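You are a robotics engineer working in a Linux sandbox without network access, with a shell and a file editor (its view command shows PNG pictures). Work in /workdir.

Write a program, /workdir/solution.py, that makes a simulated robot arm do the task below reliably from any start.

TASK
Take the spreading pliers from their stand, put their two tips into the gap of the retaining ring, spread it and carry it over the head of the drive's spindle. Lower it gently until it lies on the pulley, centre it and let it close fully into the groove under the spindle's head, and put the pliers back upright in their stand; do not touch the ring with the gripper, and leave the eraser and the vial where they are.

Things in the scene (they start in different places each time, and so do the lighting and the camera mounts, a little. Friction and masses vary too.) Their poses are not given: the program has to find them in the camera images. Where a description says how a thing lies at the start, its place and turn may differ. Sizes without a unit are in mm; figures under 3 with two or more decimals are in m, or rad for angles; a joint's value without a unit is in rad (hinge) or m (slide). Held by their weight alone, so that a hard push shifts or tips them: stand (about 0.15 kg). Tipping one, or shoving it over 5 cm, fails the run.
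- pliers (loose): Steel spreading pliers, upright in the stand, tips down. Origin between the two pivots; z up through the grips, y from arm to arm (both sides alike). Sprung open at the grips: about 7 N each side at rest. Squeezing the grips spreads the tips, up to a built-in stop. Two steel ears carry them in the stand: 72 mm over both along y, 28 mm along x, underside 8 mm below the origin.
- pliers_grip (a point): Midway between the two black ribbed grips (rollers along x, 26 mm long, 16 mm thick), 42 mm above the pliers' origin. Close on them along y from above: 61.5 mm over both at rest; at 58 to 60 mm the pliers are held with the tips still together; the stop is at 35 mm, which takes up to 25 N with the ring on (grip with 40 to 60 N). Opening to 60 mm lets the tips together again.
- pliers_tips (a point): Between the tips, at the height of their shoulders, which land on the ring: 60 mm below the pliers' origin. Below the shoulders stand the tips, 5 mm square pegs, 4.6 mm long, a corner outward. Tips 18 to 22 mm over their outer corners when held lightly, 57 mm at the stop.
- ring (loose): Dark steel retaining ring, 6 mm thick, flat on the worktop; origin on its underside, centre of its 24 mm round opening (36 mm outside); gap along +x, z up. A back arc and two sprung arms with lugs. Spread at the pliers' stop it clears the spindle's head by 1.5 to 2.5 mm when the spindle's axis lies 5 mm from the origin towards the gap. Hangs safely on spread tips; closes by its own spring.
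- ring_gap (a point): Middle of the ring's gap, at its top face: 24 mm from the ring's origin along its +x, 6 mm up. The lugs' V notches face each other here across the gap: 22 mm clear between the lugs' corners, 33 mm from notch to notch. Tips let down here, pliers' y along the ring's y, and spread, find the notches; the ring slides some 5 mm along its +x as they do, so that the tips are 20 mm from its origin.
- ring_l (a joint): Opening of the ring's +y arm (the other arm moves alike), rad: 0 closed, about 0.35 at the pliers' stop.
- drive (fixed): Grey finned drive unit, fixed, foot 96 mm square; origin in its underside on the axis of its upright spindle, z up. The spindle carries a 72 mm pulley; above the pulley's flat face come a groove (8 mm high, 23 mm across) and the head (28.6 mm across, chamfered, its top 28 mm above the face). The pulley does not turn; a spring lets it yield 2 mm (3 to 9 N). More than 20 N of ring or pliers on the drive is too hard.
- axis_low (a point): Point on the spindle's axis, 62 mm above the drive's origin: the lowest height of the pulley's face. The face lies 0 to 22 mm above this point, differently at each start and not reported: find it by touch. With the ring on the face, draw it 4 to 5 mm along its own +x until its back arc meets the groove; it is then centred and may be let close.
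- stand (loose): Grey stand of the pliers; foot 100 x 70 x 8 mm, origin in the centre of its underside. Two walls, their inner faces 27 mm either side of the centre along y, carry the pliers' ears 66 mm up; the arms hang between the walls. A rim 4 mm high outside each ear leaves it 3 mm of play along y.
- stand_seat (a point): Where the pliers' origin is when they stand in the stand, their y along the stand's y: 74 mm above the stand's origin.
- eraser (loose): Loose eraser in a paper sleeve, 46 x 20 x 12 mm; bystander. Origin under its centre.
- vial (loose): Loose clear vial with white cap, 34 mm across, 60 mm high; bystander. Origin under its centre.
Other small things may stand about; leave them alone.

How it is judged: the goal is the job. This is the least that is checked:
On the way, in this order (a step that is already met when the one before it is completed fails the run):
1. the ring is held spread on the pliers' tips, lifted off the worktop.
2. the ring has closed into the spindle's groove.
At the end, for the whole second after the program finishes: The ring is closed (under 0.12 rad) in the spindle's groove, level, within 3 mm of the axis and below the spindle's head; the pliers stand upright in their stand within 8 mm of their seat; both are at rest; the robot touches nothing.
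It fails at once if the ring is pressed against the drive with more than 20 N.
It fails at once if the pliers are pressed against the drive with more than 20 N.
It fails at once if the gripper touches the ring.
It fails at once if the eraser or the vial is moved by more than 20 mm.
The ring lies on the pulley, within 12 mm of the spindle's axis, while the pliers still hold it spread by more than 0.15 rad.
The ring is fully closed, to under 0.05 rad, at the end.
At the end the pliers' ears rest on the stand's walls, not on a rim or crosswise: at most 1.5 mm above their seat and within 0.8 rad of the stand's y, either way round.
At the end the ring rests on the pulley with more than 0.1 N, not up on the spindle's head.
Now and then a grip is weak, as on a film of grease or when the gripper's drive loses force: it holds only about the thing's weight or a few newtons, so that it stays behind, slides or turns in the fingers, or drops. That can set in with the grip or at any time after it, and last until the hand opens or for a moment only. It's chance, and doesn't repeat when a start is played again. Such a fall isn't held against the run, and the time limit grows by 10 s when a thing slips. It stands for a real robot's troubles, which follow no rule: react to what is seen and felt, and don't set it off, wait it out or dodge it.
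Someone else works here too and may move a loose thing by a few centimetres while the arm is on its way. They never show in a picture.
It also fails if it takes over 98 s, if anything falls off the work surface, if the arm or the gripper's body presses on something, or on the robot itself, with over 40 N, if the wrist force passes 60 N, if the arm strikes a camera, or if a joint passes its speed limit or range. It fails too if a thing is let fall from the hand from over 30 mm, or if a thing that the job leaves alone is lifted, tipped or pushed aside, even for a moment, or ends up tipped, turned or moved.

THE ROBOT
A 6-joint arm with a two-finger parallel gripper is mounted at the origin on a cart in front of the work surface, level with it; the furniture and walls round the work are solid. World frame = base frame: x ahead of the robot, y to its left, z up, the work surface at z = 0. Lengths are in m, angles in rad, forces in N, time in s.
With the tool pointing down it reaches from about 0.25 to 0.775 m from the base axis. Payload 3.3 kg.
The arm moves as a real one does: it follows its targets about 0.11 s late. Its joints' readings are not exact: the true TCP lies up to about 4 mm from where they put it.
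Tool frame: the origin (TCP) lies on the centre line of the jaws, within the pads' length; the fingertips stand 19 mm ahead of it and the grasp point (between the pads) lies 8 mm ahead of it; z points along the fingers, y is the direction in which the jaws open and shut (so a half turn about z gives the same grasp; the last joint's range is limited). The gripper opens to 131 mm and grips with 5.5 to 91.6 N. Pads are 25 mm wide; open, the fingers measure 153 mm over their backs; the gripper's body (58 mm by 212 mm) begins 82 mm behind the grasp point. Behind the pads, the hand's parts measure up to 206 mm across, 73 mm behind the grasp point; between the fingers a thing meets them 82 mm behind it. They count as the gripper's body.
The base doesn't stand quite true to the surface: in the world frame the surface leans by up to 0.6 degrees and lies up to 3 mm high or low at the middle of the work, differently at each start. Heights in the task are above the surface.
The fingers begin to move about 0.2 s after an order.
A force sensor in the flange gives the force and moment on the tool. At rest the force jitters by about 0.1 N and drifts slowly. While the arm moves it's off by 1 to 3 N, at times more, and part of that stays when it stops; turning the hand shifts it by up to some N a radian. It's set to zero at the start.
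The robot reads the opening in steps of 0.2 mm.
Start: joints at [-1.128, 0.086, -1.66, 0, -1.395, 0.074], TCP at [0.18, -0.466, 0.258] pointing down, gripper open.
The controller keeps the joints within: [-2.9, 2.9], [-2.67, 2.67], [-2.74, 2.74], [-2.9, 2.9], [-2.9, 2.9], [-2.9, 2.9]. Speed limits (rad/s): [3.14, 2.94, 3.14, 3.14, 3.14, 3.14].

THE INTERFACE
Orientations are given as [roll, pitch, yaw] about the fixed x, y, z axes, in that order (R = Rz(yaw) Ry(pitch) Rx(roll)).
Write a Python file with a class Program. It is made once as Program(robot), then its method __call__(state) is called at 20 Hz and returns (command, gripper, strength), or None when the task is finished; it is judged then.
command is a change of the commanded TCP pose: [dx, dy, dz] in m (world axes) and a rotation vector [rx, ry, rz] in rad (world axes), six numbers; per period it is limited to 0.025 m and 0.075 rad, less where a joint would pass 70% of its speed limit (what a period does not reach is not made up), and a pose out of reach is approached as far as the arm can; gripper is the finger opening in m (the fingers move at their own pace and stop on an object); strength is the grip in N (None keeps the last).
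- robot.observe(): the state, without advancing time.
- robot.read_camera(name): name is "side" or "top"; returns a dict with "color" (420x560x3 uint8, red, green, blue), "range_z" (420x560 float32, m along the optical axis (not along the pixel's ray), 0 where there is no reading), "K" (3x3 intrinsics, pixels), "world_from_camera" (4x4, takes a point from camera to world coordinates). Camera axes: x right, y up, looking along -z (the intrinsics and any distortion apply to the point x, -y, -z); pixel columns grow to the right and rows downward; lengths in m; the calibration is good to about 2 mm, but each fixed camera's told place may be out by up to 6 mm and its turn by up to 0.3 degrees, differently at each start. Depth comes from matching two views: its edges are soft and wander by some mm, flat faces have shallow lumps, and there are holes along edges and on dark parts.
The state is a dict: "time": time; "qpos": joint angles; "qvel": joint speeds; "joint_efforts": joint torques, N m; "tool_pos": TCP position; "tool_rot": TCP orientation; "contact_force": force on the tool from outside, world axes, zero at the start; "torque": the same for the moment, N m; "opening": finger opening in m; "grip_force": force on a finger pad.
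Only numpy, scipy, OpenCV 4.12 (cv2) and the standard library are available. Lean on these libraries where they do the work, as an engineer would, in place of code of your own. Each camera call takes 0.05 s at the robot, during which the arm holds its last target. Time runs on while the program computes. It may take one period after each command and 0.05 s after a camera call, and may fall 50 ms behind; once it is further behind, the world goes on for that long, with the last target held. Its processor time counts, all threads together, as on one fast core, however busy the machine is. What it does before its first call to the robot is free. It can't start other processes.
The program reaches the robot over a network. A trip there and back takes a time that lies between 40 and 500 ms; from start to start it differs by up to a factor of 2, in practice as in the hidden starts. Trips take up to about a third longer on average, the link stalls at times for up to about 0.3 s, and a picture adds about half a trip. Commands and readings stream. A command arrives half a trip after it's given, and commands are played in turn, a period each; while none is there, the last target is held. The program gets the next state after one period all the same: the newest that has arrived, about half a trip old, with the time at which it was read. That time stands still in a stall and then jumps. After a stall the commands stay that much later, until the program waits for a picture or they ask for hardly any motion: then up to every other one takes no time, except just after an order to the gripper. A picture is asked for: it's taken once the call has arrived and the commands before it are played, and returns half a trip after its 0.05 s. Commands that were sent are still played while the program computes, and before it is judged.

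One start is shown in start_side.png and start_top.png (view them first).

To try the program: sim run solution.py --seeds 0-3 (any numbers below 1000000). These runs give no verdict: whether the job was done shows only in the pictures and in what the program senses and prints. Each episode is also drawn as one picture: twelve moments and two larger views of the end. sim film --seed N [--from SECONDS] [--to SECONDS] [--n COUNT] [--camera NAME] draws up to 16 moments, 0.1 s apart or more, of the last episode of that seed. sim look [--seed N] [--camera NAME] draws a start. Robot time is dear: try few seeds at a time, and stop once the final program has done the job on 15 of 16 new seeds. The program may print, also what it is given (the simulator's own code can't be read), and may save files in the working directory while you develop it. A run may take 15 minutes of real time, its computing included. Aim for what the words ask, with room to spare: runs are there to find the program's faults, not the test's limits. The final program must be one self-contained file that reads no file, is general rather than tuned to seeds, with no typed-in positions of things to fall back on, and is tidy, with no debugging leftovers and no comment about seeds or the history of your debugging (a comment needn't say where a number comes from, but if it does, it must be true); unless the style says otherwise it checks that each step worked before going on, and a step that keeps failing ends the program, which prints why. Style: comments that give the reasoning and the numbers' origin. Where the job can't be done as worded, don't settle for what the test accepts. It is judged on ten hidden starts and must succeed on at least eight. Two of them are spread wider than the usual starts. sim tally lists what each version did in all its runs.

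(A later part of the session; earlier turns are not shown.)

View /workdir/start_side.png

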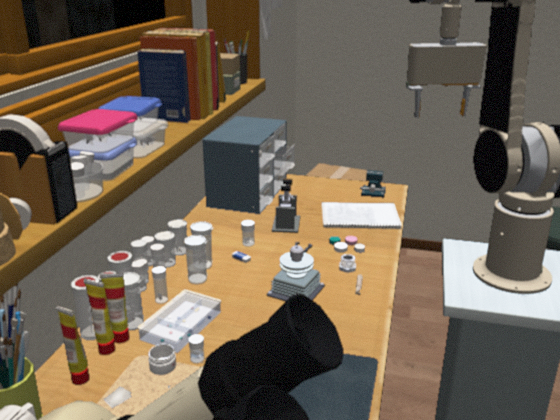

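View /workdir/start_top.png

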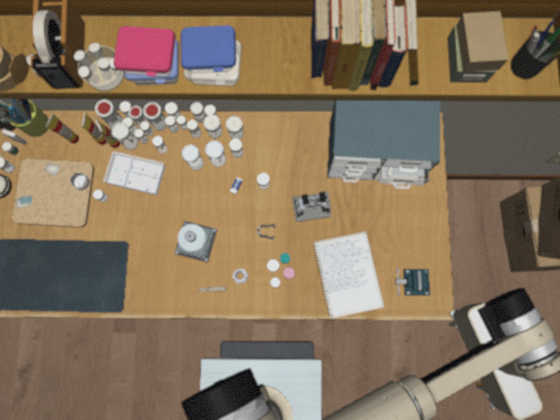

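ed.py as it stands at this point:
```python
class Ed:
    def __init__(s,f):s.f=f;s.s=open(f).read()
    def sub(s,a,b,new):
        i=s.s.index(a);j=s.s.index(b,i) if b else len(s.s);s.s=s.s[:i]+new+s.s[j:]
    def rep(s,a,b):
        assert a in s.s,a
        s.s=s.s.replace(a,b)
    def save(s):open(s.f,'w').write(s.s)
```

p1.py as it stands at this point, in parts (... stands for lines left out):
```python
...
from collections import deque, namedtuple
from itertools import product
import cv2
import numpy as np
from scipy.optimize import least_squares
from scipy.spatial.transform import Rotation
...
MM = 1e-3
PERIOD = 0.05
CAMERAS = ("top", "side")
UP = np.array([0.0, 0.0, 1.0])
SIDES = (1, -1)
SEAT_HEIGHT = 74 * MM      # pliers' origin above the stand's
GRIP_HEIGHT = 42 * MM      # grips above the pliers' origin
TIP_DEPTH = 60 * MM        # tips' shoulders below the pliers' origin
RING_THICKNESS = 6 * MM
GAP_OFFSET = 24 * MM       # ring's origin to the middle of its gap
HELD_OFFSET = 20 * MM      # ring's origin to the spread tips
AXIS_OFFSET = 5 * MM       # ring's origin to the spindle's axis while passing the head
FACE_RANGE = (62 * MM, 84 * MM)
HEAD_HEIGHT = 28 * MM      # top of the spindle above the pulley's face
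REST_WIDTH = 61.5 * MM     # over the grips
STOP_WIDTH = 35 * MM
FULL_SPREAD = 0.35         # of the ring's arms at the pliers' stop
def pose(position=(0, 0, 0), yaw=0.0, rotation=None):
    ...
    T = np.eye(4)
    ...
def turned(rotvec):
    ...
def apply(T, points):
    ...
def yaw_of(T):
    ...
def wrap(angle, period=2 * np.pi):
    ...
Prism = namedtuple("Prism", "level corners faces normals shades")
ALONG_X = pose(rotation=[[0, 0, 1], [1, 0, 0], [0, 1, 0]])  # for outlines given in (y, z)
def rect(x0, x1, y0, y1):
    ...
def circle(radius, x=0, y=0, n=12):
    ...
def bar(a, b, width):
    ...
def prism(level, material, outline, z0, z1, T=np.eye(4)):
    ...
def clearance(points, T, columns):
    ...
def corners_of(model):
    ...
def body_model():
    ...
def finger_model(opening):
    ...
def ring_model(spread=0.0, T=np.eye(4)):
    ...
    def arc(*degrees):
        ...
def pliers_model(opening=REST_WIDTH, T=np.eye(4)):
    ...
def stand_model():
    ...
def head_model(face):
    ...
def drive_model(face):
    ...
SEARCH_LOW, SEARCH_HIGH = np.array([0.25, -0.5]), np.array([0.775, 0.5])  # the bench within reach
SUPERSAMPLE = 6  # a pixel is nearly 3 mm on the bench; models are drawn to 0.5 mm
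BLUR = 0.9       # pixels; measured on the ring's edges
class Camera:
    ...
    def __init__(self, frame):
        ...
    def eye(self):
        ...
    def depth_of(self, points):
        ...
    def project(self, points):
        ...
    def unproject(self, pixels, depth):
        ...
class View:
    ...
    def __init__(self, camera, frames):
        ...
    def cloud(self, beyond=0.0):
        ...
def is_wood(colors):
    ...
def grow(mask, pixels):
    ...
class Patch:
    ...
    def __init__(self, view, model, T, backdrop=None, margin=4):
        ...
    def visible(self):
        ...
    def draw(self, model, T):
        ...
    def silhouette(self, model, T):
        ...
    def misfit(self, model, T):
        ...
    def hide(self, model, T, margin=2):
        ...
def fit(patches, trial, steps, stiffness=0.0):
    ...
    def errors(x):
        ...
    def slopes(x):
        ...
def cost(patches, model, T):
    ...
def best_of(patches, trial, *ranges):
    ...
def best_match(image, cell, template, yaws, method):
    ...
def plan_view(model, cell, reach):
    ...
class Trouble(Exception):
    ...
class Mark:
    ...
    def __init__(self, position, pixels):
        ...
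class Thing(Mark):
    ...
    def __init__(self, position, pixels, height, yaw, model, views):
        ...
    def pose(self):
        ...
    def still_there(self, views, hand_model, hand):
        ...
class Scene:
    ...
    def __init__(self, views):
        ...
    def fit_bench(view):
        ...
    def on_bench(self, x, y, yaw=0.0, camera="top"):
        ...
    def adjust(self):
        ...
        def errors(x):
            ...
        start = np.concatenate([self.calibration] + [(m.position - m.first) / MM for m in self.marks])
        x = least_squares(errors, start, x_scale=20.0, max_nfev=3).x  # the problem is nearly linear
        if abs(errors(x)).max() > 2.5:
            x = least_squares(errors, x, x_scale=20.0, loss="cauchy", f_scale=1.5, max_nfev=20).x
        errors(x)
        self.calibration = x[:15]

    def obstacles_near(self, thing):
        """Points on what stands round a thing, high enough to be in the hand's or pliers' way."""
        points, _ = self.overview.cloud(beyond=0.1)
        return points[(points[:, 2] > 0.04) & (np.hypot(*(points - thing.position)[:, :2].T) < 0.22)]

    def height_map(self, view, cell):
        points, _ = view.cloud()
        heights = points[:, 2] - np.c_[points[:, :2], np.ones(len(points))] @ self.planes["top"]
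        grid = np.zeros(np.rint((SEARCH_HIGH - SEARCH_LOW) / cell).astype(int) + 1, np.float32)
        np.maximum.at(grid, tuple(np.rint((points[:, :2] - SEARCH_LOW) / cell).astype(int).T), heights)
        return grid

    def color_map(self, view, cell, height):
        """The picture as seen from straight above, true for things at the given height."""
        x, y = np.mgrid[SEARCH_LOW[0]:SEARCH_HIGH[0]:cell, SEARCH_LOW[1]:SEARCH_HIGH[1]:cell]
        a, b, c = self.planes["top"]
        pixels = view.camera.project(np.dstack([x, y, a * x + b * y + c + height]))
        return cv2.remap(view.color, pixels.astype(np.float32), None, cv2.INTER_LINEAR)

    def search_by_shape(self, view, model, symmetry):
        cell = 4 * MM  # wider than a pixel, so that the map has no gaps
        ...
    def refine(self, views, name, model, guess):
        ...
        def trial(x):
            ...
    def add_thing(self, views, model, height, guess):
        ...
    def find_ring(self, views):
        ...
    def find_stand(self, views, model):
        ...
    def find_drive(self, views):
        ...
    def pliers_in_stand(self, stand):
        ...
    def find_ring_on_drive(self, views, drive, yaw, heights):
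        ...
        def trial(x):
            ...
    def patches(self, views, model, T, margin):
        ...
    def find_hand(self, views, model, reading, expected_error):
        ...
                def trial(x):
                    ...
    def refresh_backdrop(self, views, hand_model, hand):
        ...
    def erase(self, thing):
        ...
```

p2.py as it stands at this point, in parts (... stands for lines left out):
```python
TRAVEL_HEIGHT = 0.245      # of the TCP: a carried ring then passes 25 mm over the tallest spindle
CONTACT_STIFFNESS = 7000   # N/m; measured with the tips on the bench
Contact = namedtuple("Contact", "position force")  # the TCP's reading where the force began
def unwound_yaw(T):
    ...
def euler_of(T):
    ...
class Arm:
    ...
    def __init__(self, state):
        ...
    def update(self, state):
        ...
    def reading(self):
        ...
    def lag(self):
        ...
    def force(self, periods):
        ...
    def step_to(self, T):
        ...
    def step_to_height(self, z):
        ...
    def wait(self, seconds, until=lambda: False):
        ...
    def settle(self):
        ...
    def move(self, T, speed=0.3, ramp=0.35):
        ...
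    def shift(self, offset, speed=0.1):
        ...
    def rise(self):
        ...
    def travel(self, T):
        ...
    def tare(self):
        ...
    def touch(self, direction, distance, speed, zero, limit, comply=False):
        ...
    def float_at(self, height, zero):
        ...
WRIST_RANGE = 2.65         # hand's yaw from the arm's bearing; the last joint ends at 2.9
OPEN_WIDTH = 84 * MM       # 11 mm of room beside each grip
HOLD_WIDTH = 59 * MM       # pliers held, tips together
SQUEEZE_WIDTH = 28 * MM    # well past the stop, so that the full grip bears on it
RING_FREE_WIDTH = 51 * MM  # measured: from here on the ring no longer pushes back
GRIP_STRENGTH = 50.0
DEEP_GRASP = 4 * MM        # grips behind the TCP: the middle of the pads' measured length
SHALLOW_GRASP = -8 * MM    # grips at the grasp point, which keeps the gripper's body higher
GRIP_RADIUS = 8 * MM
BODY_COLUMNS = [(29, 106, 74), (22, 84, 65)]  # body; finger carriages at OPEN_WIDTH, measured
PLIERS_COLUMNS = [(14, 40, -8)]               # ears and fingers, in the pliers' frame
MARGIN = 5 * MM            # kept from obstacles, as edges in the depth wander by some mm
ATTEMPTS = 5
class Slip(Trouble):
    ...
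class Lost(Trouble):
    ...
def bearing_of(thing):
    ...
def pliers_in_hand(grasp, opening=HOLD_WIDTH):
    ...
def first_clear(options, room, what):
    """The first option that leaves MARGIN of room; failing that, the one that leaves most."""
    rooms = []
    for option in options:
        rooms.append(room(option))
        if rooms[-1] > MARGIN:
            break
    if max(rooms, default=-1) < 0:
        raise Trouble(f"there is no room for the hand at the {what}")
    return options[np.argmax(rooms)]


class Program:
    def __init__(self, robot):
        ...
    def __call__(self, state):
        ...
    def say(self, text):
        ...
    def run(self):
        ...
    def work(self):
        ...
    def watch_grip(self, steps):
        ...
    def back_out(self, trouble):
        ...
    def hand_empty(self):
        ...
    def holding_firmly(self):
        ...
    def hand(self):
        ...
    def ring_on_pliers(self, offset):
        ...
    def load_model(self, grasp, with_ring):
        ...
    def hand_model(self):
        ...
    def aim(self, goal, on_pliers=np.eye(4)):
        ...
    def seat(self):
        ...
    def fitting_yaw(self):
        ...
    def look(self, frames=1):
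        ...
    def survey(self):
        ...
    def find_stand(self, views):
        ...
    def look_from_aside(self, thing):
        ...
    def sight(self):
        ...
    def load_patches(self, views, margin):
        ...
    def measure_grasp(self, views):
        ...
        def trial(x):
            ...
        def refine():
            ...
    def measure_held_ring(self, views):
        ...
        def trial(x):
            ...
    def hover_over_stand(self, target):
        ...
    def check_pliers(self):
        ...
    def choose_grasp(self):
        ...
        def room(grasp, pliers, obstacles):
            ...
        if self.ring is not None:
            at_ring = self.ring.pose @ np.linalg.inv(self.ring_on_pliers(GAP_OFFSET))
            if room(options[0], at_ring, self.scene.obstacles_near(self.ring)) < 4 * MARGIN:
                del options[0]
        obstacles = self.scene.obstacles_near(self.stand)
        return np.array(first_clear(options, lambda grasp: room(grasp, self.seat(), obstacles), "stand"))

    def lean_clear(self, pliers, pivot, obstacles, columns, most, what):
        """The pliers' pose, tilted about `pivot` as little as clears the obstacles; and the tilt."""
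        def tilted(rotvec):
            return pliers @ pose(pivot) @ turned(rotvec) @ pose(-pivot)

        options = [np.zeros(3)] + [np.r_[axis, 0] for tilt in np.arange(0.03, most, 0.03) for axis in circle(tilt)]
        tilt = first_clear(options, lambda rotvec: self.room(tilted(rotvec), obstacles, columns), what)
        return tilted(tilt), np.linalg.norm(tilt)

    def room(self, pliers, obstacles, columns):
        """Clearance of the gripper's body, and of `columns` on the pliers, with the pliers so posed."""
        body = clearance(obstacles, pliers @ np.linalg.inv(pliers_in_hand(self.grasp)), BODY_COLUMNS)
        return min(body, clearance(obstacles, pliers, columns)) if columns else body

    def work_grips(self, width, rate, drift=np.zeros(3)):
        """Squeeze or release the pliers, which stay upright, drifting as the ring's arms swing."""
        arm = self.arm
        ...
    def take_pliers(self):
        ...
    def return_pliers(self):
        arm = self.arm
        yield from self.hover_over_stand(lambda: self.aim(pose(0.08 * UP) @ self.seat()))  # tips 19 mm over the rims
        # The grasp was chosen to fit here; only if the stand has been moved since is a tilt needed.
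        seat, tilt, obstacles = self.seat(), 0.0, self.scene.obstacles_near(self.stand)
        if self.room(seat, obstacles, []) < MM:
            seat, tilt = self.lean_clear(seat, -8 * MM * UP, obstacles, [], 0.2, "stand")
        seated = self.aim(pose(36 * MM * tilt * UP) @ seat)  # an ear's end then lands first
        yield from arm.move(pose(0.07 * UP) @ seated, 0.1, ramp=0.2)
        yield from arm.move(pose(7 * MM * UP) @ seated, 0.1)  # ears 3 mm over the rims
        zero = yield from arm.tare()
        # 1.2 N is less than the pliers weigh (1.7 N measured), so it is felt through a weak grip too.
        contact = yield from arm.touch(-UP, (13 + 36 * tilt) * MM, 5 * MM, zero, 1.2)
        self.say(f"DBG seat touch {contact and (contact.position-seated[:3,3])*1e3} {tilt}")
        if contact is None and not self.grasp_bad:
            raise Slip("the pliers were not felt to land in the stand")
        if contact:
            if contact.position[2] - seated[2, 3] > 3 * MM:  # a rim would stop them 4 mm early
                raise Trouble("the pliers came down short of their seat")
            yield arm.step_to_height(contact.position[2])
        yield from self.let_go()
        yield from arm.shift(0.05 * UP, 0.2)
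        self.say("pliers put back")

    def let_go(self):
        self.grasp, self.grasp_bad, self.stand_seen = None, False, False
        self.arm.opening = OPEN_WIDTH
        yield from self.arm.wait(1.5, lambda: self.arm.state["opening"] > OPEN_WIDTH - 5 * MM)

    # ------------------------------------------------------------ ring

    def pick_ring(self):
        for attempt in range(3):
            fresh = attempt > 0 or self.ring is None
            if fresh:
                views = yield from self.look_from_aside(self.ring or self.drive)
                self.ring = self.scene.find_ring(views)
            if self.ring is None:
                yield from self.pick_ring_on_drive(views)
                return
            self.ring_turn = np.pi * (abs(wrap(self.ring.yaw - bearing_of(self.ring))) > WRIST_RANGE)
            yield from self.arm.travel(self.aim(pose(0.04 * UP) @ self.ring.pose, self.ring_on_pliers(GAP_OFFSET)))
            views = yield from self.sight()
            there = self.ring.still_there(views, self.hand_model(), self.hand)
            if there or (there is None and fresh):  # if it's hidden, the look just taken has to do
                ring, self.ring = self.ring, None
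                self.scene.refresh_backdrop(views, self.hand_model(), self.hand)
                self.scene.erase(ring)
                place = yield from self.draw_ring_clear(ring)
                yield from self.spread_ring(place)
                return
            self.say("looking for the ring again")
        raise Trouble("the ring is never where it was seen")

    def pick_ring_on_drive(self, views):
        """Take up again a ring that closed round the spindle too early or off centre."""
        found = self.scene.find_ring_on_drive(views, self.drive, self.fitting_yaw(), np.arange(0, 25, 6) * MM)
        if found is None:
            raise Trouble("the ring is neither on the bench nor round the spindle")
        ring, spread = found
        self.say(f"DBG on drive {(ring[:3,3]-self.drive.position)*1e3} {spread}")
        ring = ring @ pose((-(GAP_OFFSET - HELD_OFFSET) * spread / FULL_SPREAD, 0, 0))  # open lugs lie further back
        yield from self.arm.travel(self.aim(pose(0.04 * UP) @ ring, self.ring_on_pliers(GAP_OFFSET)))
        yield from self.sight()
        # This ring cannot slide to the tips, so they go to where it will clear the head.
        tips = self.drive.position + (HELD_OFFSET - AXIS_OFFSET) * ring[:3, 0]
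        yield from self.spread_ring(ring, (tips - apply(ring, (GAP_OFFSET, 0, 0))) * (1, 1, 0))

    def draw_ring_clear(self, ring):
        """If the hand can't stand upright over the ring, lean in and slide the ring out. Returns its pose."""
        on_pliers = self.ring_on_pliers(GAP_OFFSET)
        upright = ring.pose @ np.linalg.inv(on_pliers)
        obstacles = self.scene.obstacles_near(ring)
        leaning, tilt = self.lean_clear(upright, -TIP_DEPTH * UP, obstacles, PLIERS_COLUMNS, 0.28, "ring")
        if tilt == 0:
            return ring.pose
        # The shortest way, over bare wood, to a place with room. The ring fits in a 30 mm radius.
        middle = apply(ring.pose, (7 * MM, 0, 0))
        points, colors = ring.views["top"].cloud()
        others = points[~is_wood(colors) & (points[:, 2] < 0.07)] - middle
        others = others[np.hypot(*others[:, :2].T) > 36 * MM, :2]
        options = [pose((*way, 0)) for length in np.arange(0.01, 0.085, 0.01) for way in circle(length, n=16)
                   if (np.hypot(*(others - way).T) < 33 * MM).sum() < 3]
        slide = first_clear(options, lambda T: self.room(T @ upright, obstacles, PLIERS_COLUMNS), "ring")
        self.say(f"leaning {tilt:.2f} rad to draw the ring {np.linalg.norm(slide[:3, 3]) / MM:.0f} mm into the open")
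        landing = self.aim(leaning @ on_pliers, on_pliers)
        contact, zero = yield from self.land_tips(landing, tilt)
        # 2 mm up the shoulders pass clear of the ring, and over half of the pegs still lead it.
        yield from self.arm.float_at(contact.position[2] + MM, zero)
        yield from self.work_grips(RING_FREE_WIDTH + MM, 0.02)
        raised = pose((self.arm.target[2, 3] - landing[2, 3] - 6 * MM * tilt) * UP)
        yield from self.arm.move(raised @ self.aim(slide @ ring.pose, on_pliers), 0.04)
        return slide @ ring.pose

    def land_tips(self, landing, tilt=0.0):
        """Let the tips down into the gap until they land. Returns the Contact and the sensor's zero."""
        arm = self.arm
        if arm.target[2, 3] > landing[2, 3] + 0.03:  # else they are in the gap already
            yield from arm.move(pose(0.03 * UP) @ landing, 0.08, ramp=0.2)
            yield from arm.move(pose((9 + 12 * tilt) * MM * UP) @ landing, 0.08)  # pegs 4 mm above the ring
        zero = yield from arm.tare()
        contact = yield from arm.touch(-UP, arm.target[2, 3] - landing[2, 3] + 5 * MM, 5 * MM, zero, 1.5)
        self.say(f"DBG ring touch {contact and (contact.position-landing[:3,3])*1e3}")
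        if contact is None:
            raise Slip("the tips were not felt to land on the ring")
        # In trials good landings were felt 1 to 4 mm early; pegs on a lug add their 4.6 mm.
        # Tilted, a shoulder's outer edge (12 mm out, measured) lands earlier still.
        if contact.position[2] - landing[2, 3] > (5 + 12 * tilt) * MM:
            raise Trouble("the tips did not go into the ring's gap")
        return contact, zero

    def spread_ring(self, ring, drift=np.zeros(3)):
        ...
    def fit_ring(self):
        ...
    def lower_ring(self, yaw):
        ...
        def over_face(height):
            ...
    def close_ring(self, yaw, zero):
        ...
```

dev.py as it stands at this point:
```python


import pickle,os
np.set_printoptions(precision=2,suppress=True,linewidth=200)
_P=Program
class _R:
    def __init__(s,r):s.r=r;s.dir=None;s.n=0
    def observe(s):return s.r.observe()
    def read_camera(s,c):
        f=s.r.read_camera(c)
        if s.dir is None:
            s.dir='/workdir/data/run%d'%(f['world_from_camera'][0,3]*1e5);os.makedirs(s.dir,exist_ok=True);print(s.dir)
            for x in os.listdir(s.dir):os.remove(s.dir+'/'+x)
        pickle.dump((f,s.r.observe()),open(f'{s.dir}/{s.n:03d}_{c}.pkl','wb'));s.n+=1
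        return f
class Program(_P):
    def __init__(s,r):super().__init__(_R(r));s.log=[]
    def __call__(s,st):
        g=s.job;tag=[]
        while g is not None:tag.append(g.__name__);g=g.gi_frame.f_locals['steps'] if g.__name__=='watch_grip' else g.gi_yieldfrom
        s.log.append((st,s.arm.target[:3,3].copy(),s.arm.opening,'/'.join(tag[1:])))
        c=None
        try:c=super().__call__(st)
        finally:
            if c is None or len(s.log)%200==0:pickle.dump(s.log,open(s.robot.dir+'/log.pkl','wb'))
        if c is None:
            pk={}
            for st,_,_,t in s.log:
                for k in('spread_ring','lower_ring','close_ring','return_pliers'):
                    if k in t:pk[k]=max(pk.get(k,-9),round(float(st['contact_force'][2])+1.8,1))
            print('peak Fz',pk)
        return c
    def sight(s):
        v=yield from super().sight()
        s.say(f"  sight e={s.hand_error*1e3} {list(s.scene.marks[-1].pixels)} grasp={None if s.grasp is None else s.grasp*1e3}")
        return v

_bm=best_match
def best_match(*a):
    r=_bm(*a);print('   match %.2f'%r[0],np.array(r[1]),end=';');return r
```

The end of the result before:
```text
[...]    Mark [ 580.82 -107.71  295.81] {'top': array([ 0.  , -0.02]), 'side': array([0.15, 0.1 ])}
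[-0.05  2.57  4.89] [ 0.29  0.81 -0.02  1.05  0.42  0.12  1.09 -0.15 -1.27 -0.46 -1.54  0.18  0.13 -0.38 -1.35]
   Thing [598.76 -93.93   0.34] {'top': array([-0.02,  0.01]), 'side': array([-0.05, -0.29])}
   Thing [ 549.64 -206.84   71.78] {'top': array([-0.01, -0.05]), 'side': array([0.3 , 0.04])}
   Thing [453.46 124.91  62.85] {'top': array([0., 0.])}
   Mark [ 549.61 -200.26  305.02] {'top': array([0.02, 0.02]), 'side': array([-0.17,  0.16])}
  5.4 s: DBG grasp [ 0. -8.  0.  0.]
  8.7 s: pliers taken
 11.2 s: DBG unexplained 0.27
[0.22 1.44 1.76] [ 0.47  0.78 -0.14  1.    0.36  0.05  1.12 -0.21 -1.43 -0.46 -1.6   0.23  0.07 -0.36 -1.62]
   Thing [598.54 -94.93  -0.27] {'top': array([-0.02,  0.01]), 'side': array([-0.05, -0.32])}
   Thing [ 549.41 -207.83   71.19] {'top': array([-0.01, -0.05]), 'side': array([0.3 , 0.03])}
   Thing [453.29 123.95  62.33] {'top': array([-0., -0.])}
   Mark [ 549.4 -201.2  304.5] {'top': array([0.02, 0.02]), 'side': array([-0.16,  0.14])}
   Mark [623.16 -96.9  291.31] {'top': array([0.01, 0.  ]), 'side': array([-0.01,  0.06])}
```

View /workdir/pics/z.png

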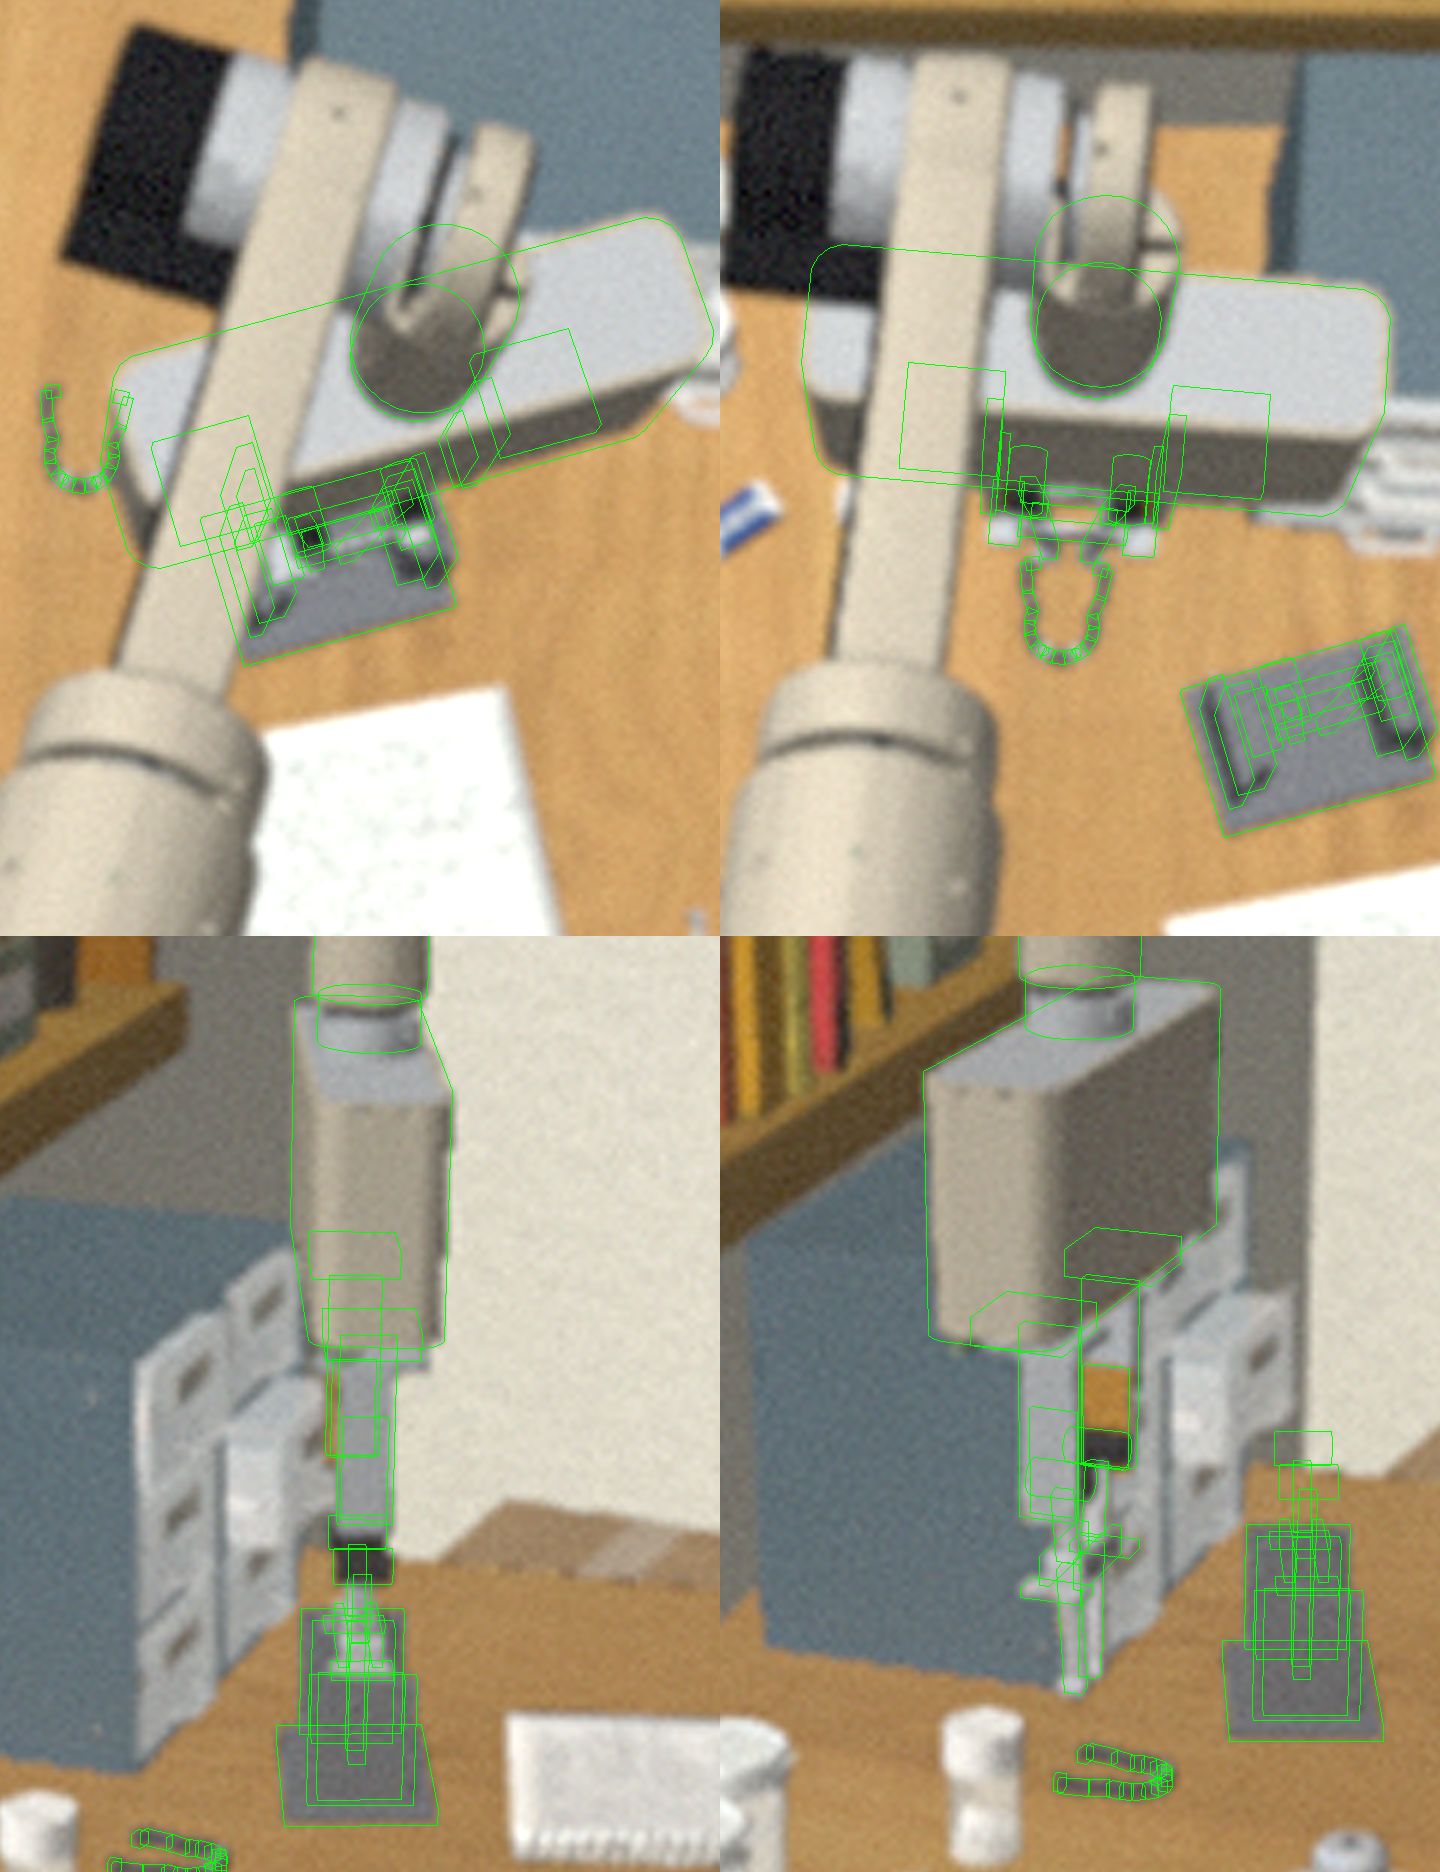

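```bash
cd /workdir; python3 - <<'E'
from ed import Ed
e=Ed('p1.py')
e.sub("    def obstacles_near","    def height_map",'''    def obstacles_near(self, thing):
        """Points on what stands round a thing, high enough to be in the hand's or pliers' way.

        Depth rounds top edges off over some 8 mm (measured on the parts cabinet), so each
        point near a top is raised to it.
        """
        points, _ = self.overview.cloud(beyond=0.1)
        points = points[(points[:, 2] > 0.04) & (np.hypot(*(points - thing.position)[:, :2].T) < 0.2)]
        cells = tuple(((points - thing.position + 0.2)[:, :2] / (4 * MM)).astype(int).T)
        grid = np.zeros((101, 101), np.float32)
        np.maximum.at(grid, cells, points[:, 2])
        tops = cv2.dilate(cv2.medianBlur(grid, 3), np.ones((5, 5), np.uint8))[cells]
        points[:, 2] = np.where(points[:, 2] > 0.75 * tops, np.maximum(tops, points[:, 2]), points[:, 2])
        return points

''')
e.save()
e=Ed('p2.py')
e.rep("if max(rooms, default=-1) < 0:","if max(rooms, default=-1) < -2 * MM:  # obstacles come out a little too large")
e.sub("    def lean_clear","    def room(self",'''    def lean_clear(self, pliers, pivot, obstacles, columns, most, what):
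        """The pliers' pose, tilted about `pivot` as little as clears the obstacles; and the rotation vector."""
        def tilted(rotvec):
            return pliers @ pose(pivot) @ turned(rotvec) @ pose(-pivot)

        tilts = np.arange(-9, 10) * 0.03
        options = [(roll, pitch, 0) for roll, pitch in product(tilts, tilts) if np.hypot(roll, pitch) < most]
        options.sort(key=lambda tilt: np.hypot(1.9 * tilt[0], tilt[1]))  # pitch first: it keeps the tips level
        tilt = first_clear(options, lambda rotvec: self.room(tilted(rotvec), obstacles, columns), what)
        return tilted(tilt), np.array(tilt)

''')
e.rep('''            seat, tilt = self.lean_clear(seat, -8 * MM * UP, obstacles, [], 0.2, "stand")
''','''            seat, lean = self.lean_clear(seat, -8 * MM * UP, obstacles, [], 0.2, "stand")
            tilt = np.linalg.norm(lean)
''')
e.sub("    def pick_ring(self","    def pick_ring_on_drive",'''    def pick_ring(self):
        for attempt in range(4):
            fresh = attempt > 0 or self.ring is None
            if fresh:
                views = yield from self.look_from_aside(self.ring or self.drive)
                self.ring = self.scene.find_ring(views)
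            if self.ring is None:
                yield from self.pick_ring_on_drive(views)
                return
            ring = self.ring
            self.ring_turn = np.pi * (abs(wrap(ring.yaw - bearing_of(ring))) > WRIST_RANGE)
            on_pliers = self.ring_on_pliers(GAP_OFFSET)
            yield from self.arm.travel(self.aim(pose(0.04 * UP) @ ring.pose, on_pliers))
            views = yield from self.sight()
            there = ring.still_there(views, self.hand_model(), self.hand)
            if not (there or (there is None and fresh)):  # if it's hidden, a look just taken has to do
                self.say("looking for the ring again")
                continue
            obstacles = self.scene.obstacles_near(ring)
            pliers, lean = self.lean_clear(ring.pose @ np.linalg.inv(on_pliers), -TIP_DEPTH * UP,
                                           obstacles, PLIERS_COLUMNS, 0.28, "ring")
            self.say(f"DBG lean {lean}")
            if (abs(lean[:2]) > (0.04, 0.07)).any():  # a lesser lean costs under 1 mm of a peg's length
                yield from self.draw_ring_clear(pliers, np.linalg.norm(lean), obstacles)
                continue
            self.scene.refresh_backdrop(views, self.hand_model(), self.hand)
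            self.scene.erase(ring)
            self.ring = None
            yield from self.spread_ring(pliers @ on_pliers)
            return
        raise Trouble("the ring is never where it can be picked up")

''')
e.sub("    def draw_ring_clear","        zero = yield from arm.tare()\n        contact = yield from arm.touch(-UP, arm.target[2, 3] - landing",'''    def draw_ring_clear(self, leaning, tilt, obstacles):
        """Where the hand can't stand upright over the ring: lean in and slide the ring into the open."""
        arm, ring = self.arm, self.ring
        on_pliers = self.ring_on_pliers(GAP_OFFSET)
        upright = ring.pose @ np.linalg.inv(on_pliers)

        def room(way):
            swing = np.clip(25 * way @ ring.pose[:2, 1], -1, 1)  # drawn sideways it was seen to turn 25 rad/m
            return min(self.room(pose((*way, 0)) @ upright @ pose(yaw=share * swing), obstacles, PLIERS_COLUMNS)
                       for share in (0, 0.5, 1)) - 2 * MARGIN  # the ring lags by the tips' play in the gap

        # The shortest way to bare wood with room above it. The ring fits in a 30 mm radius.
        points, colors = ring.views["top"].cloud()
        others = (points[~is_wood(colors) & (points[:, 2] < 0.07)] - apply(ring.pose, (7 * MM, 0, 0)))[:, :2]
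        others = others[np.hypot(*others.T) > 36 * MM]
        ways = [way for length in np.arange(0.02, 0.095, 0.01) for way in circle(length, n=16)
                if all((np.hypot(*(others - share * way).T) < 36 * MM).sum() < 3 for share in (0.5, 1))]
        way = first_clear(ways, room, "ring")
        self.say(f"leaning {tilt:.2f} rad to draw the ring {np.hypot(*way) / MM:.0f} mm into the open")
        landing = self.aim(leaning @ on_pliers, on_pliers)
        contact, zero = yield from self.land_tips(landing, tilt)
        yield from arm.float_at(contact.position[2] + MM, zero)
        yield from self.work_grips(RING_FREE_WIDTH + 2 * MM, 0.03)  # too wide now to leave between the lugs
        rise = arm.target[2, 3] - landing[2, 3] - 6 * MM * tilt  # upright, the shoulders need less height
        yield from arm.move(self.aim(pose((*way, rise)) @ ring.pose, on_pliers), 0.04)
        yield from self.work_grips(HOLD_WIDTH, 0.03)
        yield from arm.shift(0.012 * UP, 0.04)

    def land_tips(self, landing, tilt=0.0):
        """Let the tips down into the gap until they land. Returns the Contact and the sensor's zero."""
        arm = self.arm
        yield from arm.move(pose(0.035 * UP) @ landing, 0.08, ramp=0.2)
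        yield from arm.move(pose((9 + 12 * tilt) * MM * UP) @ landing, 0.08)  # pegs 4 mm above the ring
''')
e.rep("arm.target[2, 3] - landing[2, 3] + 5 * MM, 5 * MM","(14 + 12 * tilt) * MM, 5 * MM")
e.save()
e=Ed('dev.py');e.sub('_bm=best_match',None,'');e.save()
E
rm -r data/run*; cat p1.py p2.py dev.py > try.py; sim run try.py --seeds 11,13,15-20 | grep -v -e unexplained.0.[0-4] -e drawn
```

```text
seed 11: ran (54.22 s, 8.22 s of it while the program computed)
  peaks (forces smoothed over 0.04 s; joint_speed as a share of its limit): {'wrist_N': 12.93, 'joint_speed': 0.39}
  printed:
    /workdir/data/run24383
      5.4 s:   sight e=[-0.12  2.61  5.29] ['top', 'side'] grasp=None
      5.4 s: DBG grasp [ 0. -8.  0.  0.]
      8.6 s: pliers taken
     11.2 s:   sight e=[0.26 1.4  1.77] ['top', 'side'] grasp=[ 0.26 -6.83 -1.08 15.72]
     11.2 s: DBG lean [ 0.   -0.06  0.  ]
     15.8 s: DBG ring touch [ 0.18 -0.28  1.98]
     19.7 s: DBG spread 19.3 [ 0.19  0.53 -0.25]
     20.2 s: ring spread and lifted
     23.2 s:   sight e=[-0.83  0.45  2.38] ['top', 'side'] grasp=[ 0.27 -6.09 -2.1  -2.08]
     23.2 s: DBG held ring [ -0.4   -0.01 -14.56  -8.45] 0.23
     32.1 s: DBG face touch (array([ 0.19, -0.2 , -0.11]), array([-0.43,  0.61,  2.51]))
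     35.9 s: DBG draw 6.5 [-1.47 -1.32 -0.14] [ 0.83  0.99 -0.28]
     40.7 s: DBG fitted [ 0.25 -0.16  0.  ]
     40.7 s: ring fitted, 0.3 mm off the axis, 0.01 rad open
     44.4 s:   sight e=[0.32 1.39 2.97] ['top', 'side'] grasp=[-0.18 -6.81 -0.29  8.03]
     48.5 s: DBG seat touch [ 0.04 -0.13  0.4 ] 0.0
     49.5 s: pliers put back
     52.1 s: done
    peak Fz {'spread_ring': 14.4, 'lower_ring': 4.1, 'close_ring': 4.2, 'return_pliers': 9.6}
seed 13: stopped at 98.01 s: out of time (98.01 s, 19.06 s of it while the program computed)
  peaks (forces smoothed over 0.04 s; joint_speed as a share of its limit): {'wrist_N': 12.43, 'joint_speed': 0.46}; upsets: ['ring was moved 32 mm at 4.5 s']
  printed:
    /workdir/data/run28159
      5.9 s:   sight e=[0.28 2.05 2.04] ['top', 'side'] grasp=None
      5.9 s: DBG grasp [ 0. -8.  0.  0.]
      9.3 s: pliers taken
     13.2 s:   sight e=[-0.29  1.11  1.64] ['top', 'side'] grasp=[-0.12 -7.9   5.24  9.51]
     13.2 s: looking for the ring again
     20.0 s:   sight e=[-0.1   0.86  1.45] ['top', 'side'] grasp=[-0.14 -7.97  2.43 15.65]
     20.0 s: DBG lean [ 0.   -0.12  0.  ]
     20.0 s: leaning 0.12 rad to draw the ring 30 mm into the open
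     24.9 s: DBG ring touch [ 0.13 -0.27  3.43]
     34.5 s:   sight e=[-0.05  0.92  1.64] ['top', 'side'] grasp=[  1.18  -6.03  29.91 -22.44]
     34.5 s: DBG lean [0.03 0.   0.  ]
     39.2 s: DBG ring touch [ 0.12 -0.26  0.78]
     42.7 s: DBG spread 11.1 [ 4.15 -1.37 12.32]
     43.2 s: ring spread and lifted
     47.8 s:   sight e=[-1.1  -0.76  1.44] ['top', 'side'] grasp=[  2.07  -5.46 118.47 -74.38]
     47.8 s: DBG held ring [  2.08  -0.24 -48.44   2.62] 1.26
     47.8 s: the ring is no longer on the tips
     62.1 s:   sight e=[0.47 0.74 0.86] ['top', 'side'] grasp=[  1.36  -5.56 134.92 -91.65]
     62.1 s: DBG lean [0.06 0.   0.  ]
     62.1 s: leaning 0.06 rad to draw the ring 20 mm into the open
     66.7 s: DBG ring touch [ 0.16 -0.17  2.78]
     74.5 s:   sight e=[0.59 0.52 0.99] ['top', 'side'] grasp=[  1.91  -5.39 140.84 -99.55]
     74.5 s: DBG lean [0. 0. 0.]
     78.5 s: DBG ring touch [ 0.12 -0.23  2.6 ]
     82.1 s: DBG spread 16.0 [ 3.13 -2.36  5.7 ]
     82.6 s: ring spread and lifted
     87.5 s:   sight e=[-1.15 -0.43  1.43] ['top', 'side'] grasp=[   0.95   -5.9   139.53 -133.96]
     87.5 s: DBG held ring [ -0.77  -0.28 -31.88 -16.95] 0.20
     97.8 s: DBG face touch (array([ 0.19, -0.03, -0.04]), array([0.26, 0.31, 2.91]))
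seed 15: ran (57.46 s, 8.18 s of it while the program computed)
  peaks (forces smoothed over 0.04 s; joint_speed as a share of its limit): {'wrist_N': 11.92, 'joint_speed': 0.52}
  printed:
    /workdir/data/run24968
      6.4 s:   sight e=[0.54 1.46 1.37] ['top', 'side'] grasp=None
      6.4 s: DBG grasp [0. 4. 0. 0.]
      9.7 s: pliers taken
     13.3 s:   sight e=[-0.49  0.81  0.64] ['top', 'side'] grasp=[0.57 2.75 6.56 1.54]
     13.3 s: DBG lean [0. 0. 0.]
     18.3 s: DBG ring touch [ 0.13 -0.08  1.  ]
     22.3 s: DBG spread 18.8 [2.94 2.05 7.54]
     22.7 s: ring spread and lifted
     26.4 s:   sight e=[-0.89  0.97  0.46] ['top', 'side'] grasp=[ 0.28  2.7  18.49  1.31]
     26.4 s: DBG held ring [ -0.45   0.02  -7.37 -14.68] 0.19
     34.5 s: DBG face touch (array([ 0.16, -0.07,  0.37]), array([-0.13,  0.17,  3.18]))
     38.5 s: DBG draw 6.6 [-0.27 -1.71 -0.31] [ 0.66  1.03 -0.26]
     43.7 s: DBG fitted [0.36 0.13 0.  ]
     43.7 s: ring fitted, 0.4 mm off the axis, 0.01 rad open
     47.7 s:   sight e=[1.26 0.58 1.3 ] ['top', 'side'] grasp=[-0.14  2.53 14.12  4.57]
     51.9 s: DBG seat touch [ 0.06 -0.23 -0.17] 0.0
     52.8 s: pliers put back
     55.5 s: done
    peak Fz {'spread_ring': 13.4, 'lower_ring': 4.7, 'close_ring': 3.8, 'return_pliers': 7.3}
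seed 16: ran (64.12 s, 11.97 s of it while the program computed)
  peaks (forces smoothed over 0.04 s; joint_speed as a share of its limit): {'wrist_N': 9.28, 'joint_speed': 0.53}; upsets: ['ring was moved 20 mm at 6.0 s']
  printed:
    /workdir/data/run24693
      7.6 s:   sight e=[-0.85  2.42  0.04] ['top', 'side'] grasp=None
      7.6 s: DBG grasp [0. 4. 0. 0.]
     11.2 s: pliers taken
     15.5 s:   sight e=[-0.27  1.12 -0.25] ['top', 'side'] grasp=[-0.81  2.77 -1.17 10.98]
     15.5 s: looking for the ring again
     21.4 s:   sight e=[-0.43  1.15 -0.2 ] ['top', 'side'] grasp=[-0.81  2.76 -1.18 10.98]
     21.4 s: DBG lean [0. 0. 0.]
     25.6 s: DBG ring touch [ 0.13 -0.12  1.63]
     28.9 s: DBG spread 17.3 [-0.25  0.1  -0.56]
     29.4 s: ring spread and lifted
     32.5 s:   sight e=[-1.17  0.69 -0.3 ] ['top', 'side'] grasp=[-1.11  2.73 -3.82 -2.97]
     32.5 s: DBG held ring [ -1.14  -0.49 -43.94 -37.53] 0.22
     41.3 s: DBG face touch (array([ 0.14,  0.  , -0.8 ]), array([-0.05,  0.78,  2.9 ]))
     44.9 s: DBG draw 6.6 [-1.25 -1.57 -0.16] [ 0.81  1.18 -0.25]
     50.4 s: DBG fitted [-0.35 -0.03  0.  ]
     50.4 s: ring fitted, 0.4 mm off the axis, 0.00 rad open
     54.1 s:   sight e=[-0.1   1.53  0.01] ['top', 'side'] grasp=[ 0.21  2.99 -8.17 13.25]
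     58.7 s: DBG seat touch [ 0.06 -0.35 -0.08] 0.0
     59.6 s: pliers put back
     62.0 s: done
    peak Fz {'spread_ring': 10.9, 'lower_ring': 4.9, 'close_ring': 2.3, 'return_pliers': 8.2}
seed 17: ran (58.02 s, 8.43 s of it while the program computed)
  peaks (forces smoothed over 0.04 s; joint_speed as a share of its limit): {'wrist_N': 16.8, 'joint_speed': 0.48}
  printed:
    /workdir/data/run26598
      6.5 s:   sight e=[-0.96  1.53  0.33] ['top', 'side'] grasp=None
      6.5 s: DBG grasp [0. 4. 0. 0.]
      9.7 s: pliers taken
     14.0 s:   sight e=[-1.26  1.13 -0.1 ] ['top', 'side'] grasp=[-0.05  3.32  4.83 -4.4 ]
     14.0 s: DBG lean [0. 0. 0.]
     18.5 s: DBG ring touch [ 0.17 -0.15  1.66]
     22.0 s: DBG spread 19.3 [-0.16 -0.18 -0.75]
     22.4 s: ring spread and lifted
     26.0 s:   sight e=[-1.76  1.39 -0.39] ['top', 'side'] grasp=[-0.35  3.14  7.66 -4.53]
     26.0 s: DBG held ring [ -0.86  -0.13 -30.8  -14.94] 0.14
     34.4 s: DBG face touch (array([ 0.23, -0.14, -0.21]), array([-0.36, -0.22,  2.78]))
     38.5 s: DBG draw 6.6 [-1.7  -1.74 -0.22] [ 0.84  0.92 -0.3 ]
     44.0 s: DBG fitted [-0.26 -0.55  0.  ]
     44.0 s: ring fitted, 0.6 mm off the axis, 0.00 rad open
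     48.1 s:   sight e=[0.54 0.27 0.6 ] ['top', 'side'] grasp=[-0.74  3.11  8.36  1.49]
     52.4 s: DBG seat touch [ 0.12 -0.12  0.19] 0.0
     53.4 s: pliers put back
     56.0 s: done
    peak Fz {'spread_ring': 17.8, 'lower_ring': 4.7, 'close_ring': 2.0, 'return_pliers': 8.6}
seed 18: ran (61.63 s, 9.43 s of it while the program computed)
  peaks (forces smoothed over 0.04 s; joint_speed as a share of its limit): {'wrist_N': 11.69, 'joint_speed': 0.49}; upsets: ['ring was moved 35 mm at 7.1 s']
  printed:
    /workdir/data/run23088
      5.6 s:   sight e=[ 0.15  5.58 -0.24] ['top', 'side'] grasp=None
      5.6 s: DBG grasp [0. 4. 0. 0.]
      8.8 s: pliers taken
     12.2 s:   sight e=[ 0.02  1.68 -0.22] ['top', 'side'] grasp=[-0.73  3.91  0.25 12.86]
     12.2 s: looking for the ring again
     18.5 s:   sight e=[-0.03  1.64 -0.26] ['top', 'side'] grasp=[-1.61  3.9   1.   22.8 ]
     18.5 s: DBG lean [0. 0. 0.]
     22.7 s: DBG ring touch [ 0.15 -0.09  2.82]
     26.3 s: DBG spread 16.7 [-0.18  0.22  0.19]
     26.8 s: ring spread and lifted
     30.5 s:   sight e=[-0.53  0.59  0.13] ['top', 'side'] grasp=[-1.38  3.09  3.44 -3.76]
     30.5 s: DBG held ring [ -0.54  -0.28 -42.72 -15.45] 0.18
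     39.8 s: DBG face touch (array([ 0.16, -0.1 ,  0.93]), array([-0.28,  0.72,  2.69]))
     43.0 s: DBG draw 6.6 [-1.07 -2.28 -0.4 ] [ 0.6   1.1  -0.28]
     48.2 s: DBG fitted [-0.62 -0.16  0.  ]
     48.2 s: ring fitted, 0.6 mm off the axis, 0.01 rad open
     52.0 s:   sight e=[ 0.4   1.93 -0.16] ['top', 'side'] grasp=[-1.38  3.09  3.44 -3.76]
     56.1 s: DBG seat touch [ 0.02 -0.28 -0.12] 0.0
     57.2 s: pliers put back
     59.6 s: done
    peak Fz {'spread_ring': 9.5, 'lower_ring': 3.7, 'close_ring': 0.9, 'return_pliers': 10.4}
seed 19: ran (58.94 s, 8.41 s of it while the program computed)
  peaks (forces smoothed over 0.04 s; joint_speed as a share of its limit): {'wrist_N': 15.12, 'joint_speed': 0.53}
  printed:
    /workdir/data/run24522
      5.9 s:   sight e=[3.09 3.68 0.65] ['top', 'side'] grasp=None
      5.9 s: DBG grasp [0. 4. 0. 0.]
      9.3 s: pliers taken
     13.2 s:   sight e=[0.24 1.17 0.22] ['top', 'side'] grasp=[0.71 2.9  2.03 5.28]
     13.2 s: DBG lean [0. 0. 0.]
     18.1 s: DBG ring touch [ 0.16 -0.15  2.05]
     21.7 s: DBG spread 18.9 [ 1.02 -0.97  4.52]
     22.2 s: ring spread and lifted
     26.9 s:   sight e=[-0.38  0.52  0.38] ['top', 'side'] grasp=[-0.48  2.43  5.24 -2.19]
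     26.9 s: DBG held ring [ -0.51  -0.07 -27.2  -10.17] 0.15
     35.0 s: DBG face touch (array([ 0.18, -0.09,  0.86]), array([-0.76,  0.76,  3.04]))
     38.7 s: DBG draw 6.6 [-1.87 -1.34  0.46] [ 0.42  0.92 -0.29]
     43.6 s: DBG fitted [-0.51 -0.5   0.  ]
     43.6 s: ring fitted, 0.7 mm off the axis, 0.00 rad open
     47.9 s:   sight e=[2.09 1.78 0.61] ['top', 'side'] grasp=[ 0.08  2.93 -2.68 15.22]
     52.7 s: DBG seat touch [ 0.01 -0.26 -0.06] 0.0
     53.9 s: pliers put back
     56.8 s: done
    peak Fz {'spread_ring': 16.2, 'lower_ring': 4.8, 'close_ring': 4.2, 'return_pliers': 12.2}
seed 20: ran (59.55 s, 11.77 s of it while the program computed)
  peaks (forces smoothed over 0.04 s; joint_speed as a share of its limit): {'wrist_N': 22.47, 'joint_speed': 0.53}; upsets: ['ring was moved 26 mm at 11.6 s']
  printed:
    /workdir/data/run26985
      0.6 s: the pliers are not standing in their stand
      6.3 s: the pliers are not standing in their stand
      7.9 s: the pliers are not standing in their stand
      9.3 s: the pliers are not standing in their stand
     13.9 s:   sight e=[1.3  0.61 2.09] ['top', 'side'] grasp=None
     13.9 s: DBG grasp [ 0. -8.  0.  0.]
     17.1 s: pliers taken
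     21.4 s:   sight e=[0.18 0.66 1.29] ['top', 'side'] grasp=[ 2.64 -9.12 -4.5   2.51]
     21.4 s: looking for the ring again
     28.1 s:   sight e=[0.09 0.61 1.27] ['top', 'side'] grasp=[ 3.06 -9.4  -9.33  6.52]
     28.1 s: DBG lean [ 0.   -0.03  0.  ]
     32.2 s: DBG ring touch [ 0.16 -0.22  2.38]
     36.0 s: DBG spread 21.4 [-4.52  2.78 18.48]
     36.4 s: ring spread and lifted
     40.9 s:   sight e=[-0.97 -0.74  0.67] ['top', 'side'] grasp=[  0.06  -8.91 -14.92  -4.45]
     40.9 s: DBG held ring [ -0.67  -0.07 -14.14 -33.79] 0.16
     49.5 s: DBG face touch (array([ 0.19, -0.17,  1.11]), array([-0.36,  0.29,  2.67]))
     52.9 s: DBG draw 6.5 [-0.51 -1.28 -0.52] [ 0.6   0.9  -0.34]
     57.9 s: DBG fitted [ 0.97 -0.01  0.  ]
     57.9 s: ring fitted, 1.0 mm off the axis, 0.01 rad open
     57.9 s: the stand is not to be seen
     57.9 s: giving up after 5 attempts: the stand is not to be seen
    peak Fz {'spread_ring': 23.9, 'lower_ring': 4.1, 'close_ring': 1.0}
8 run
```

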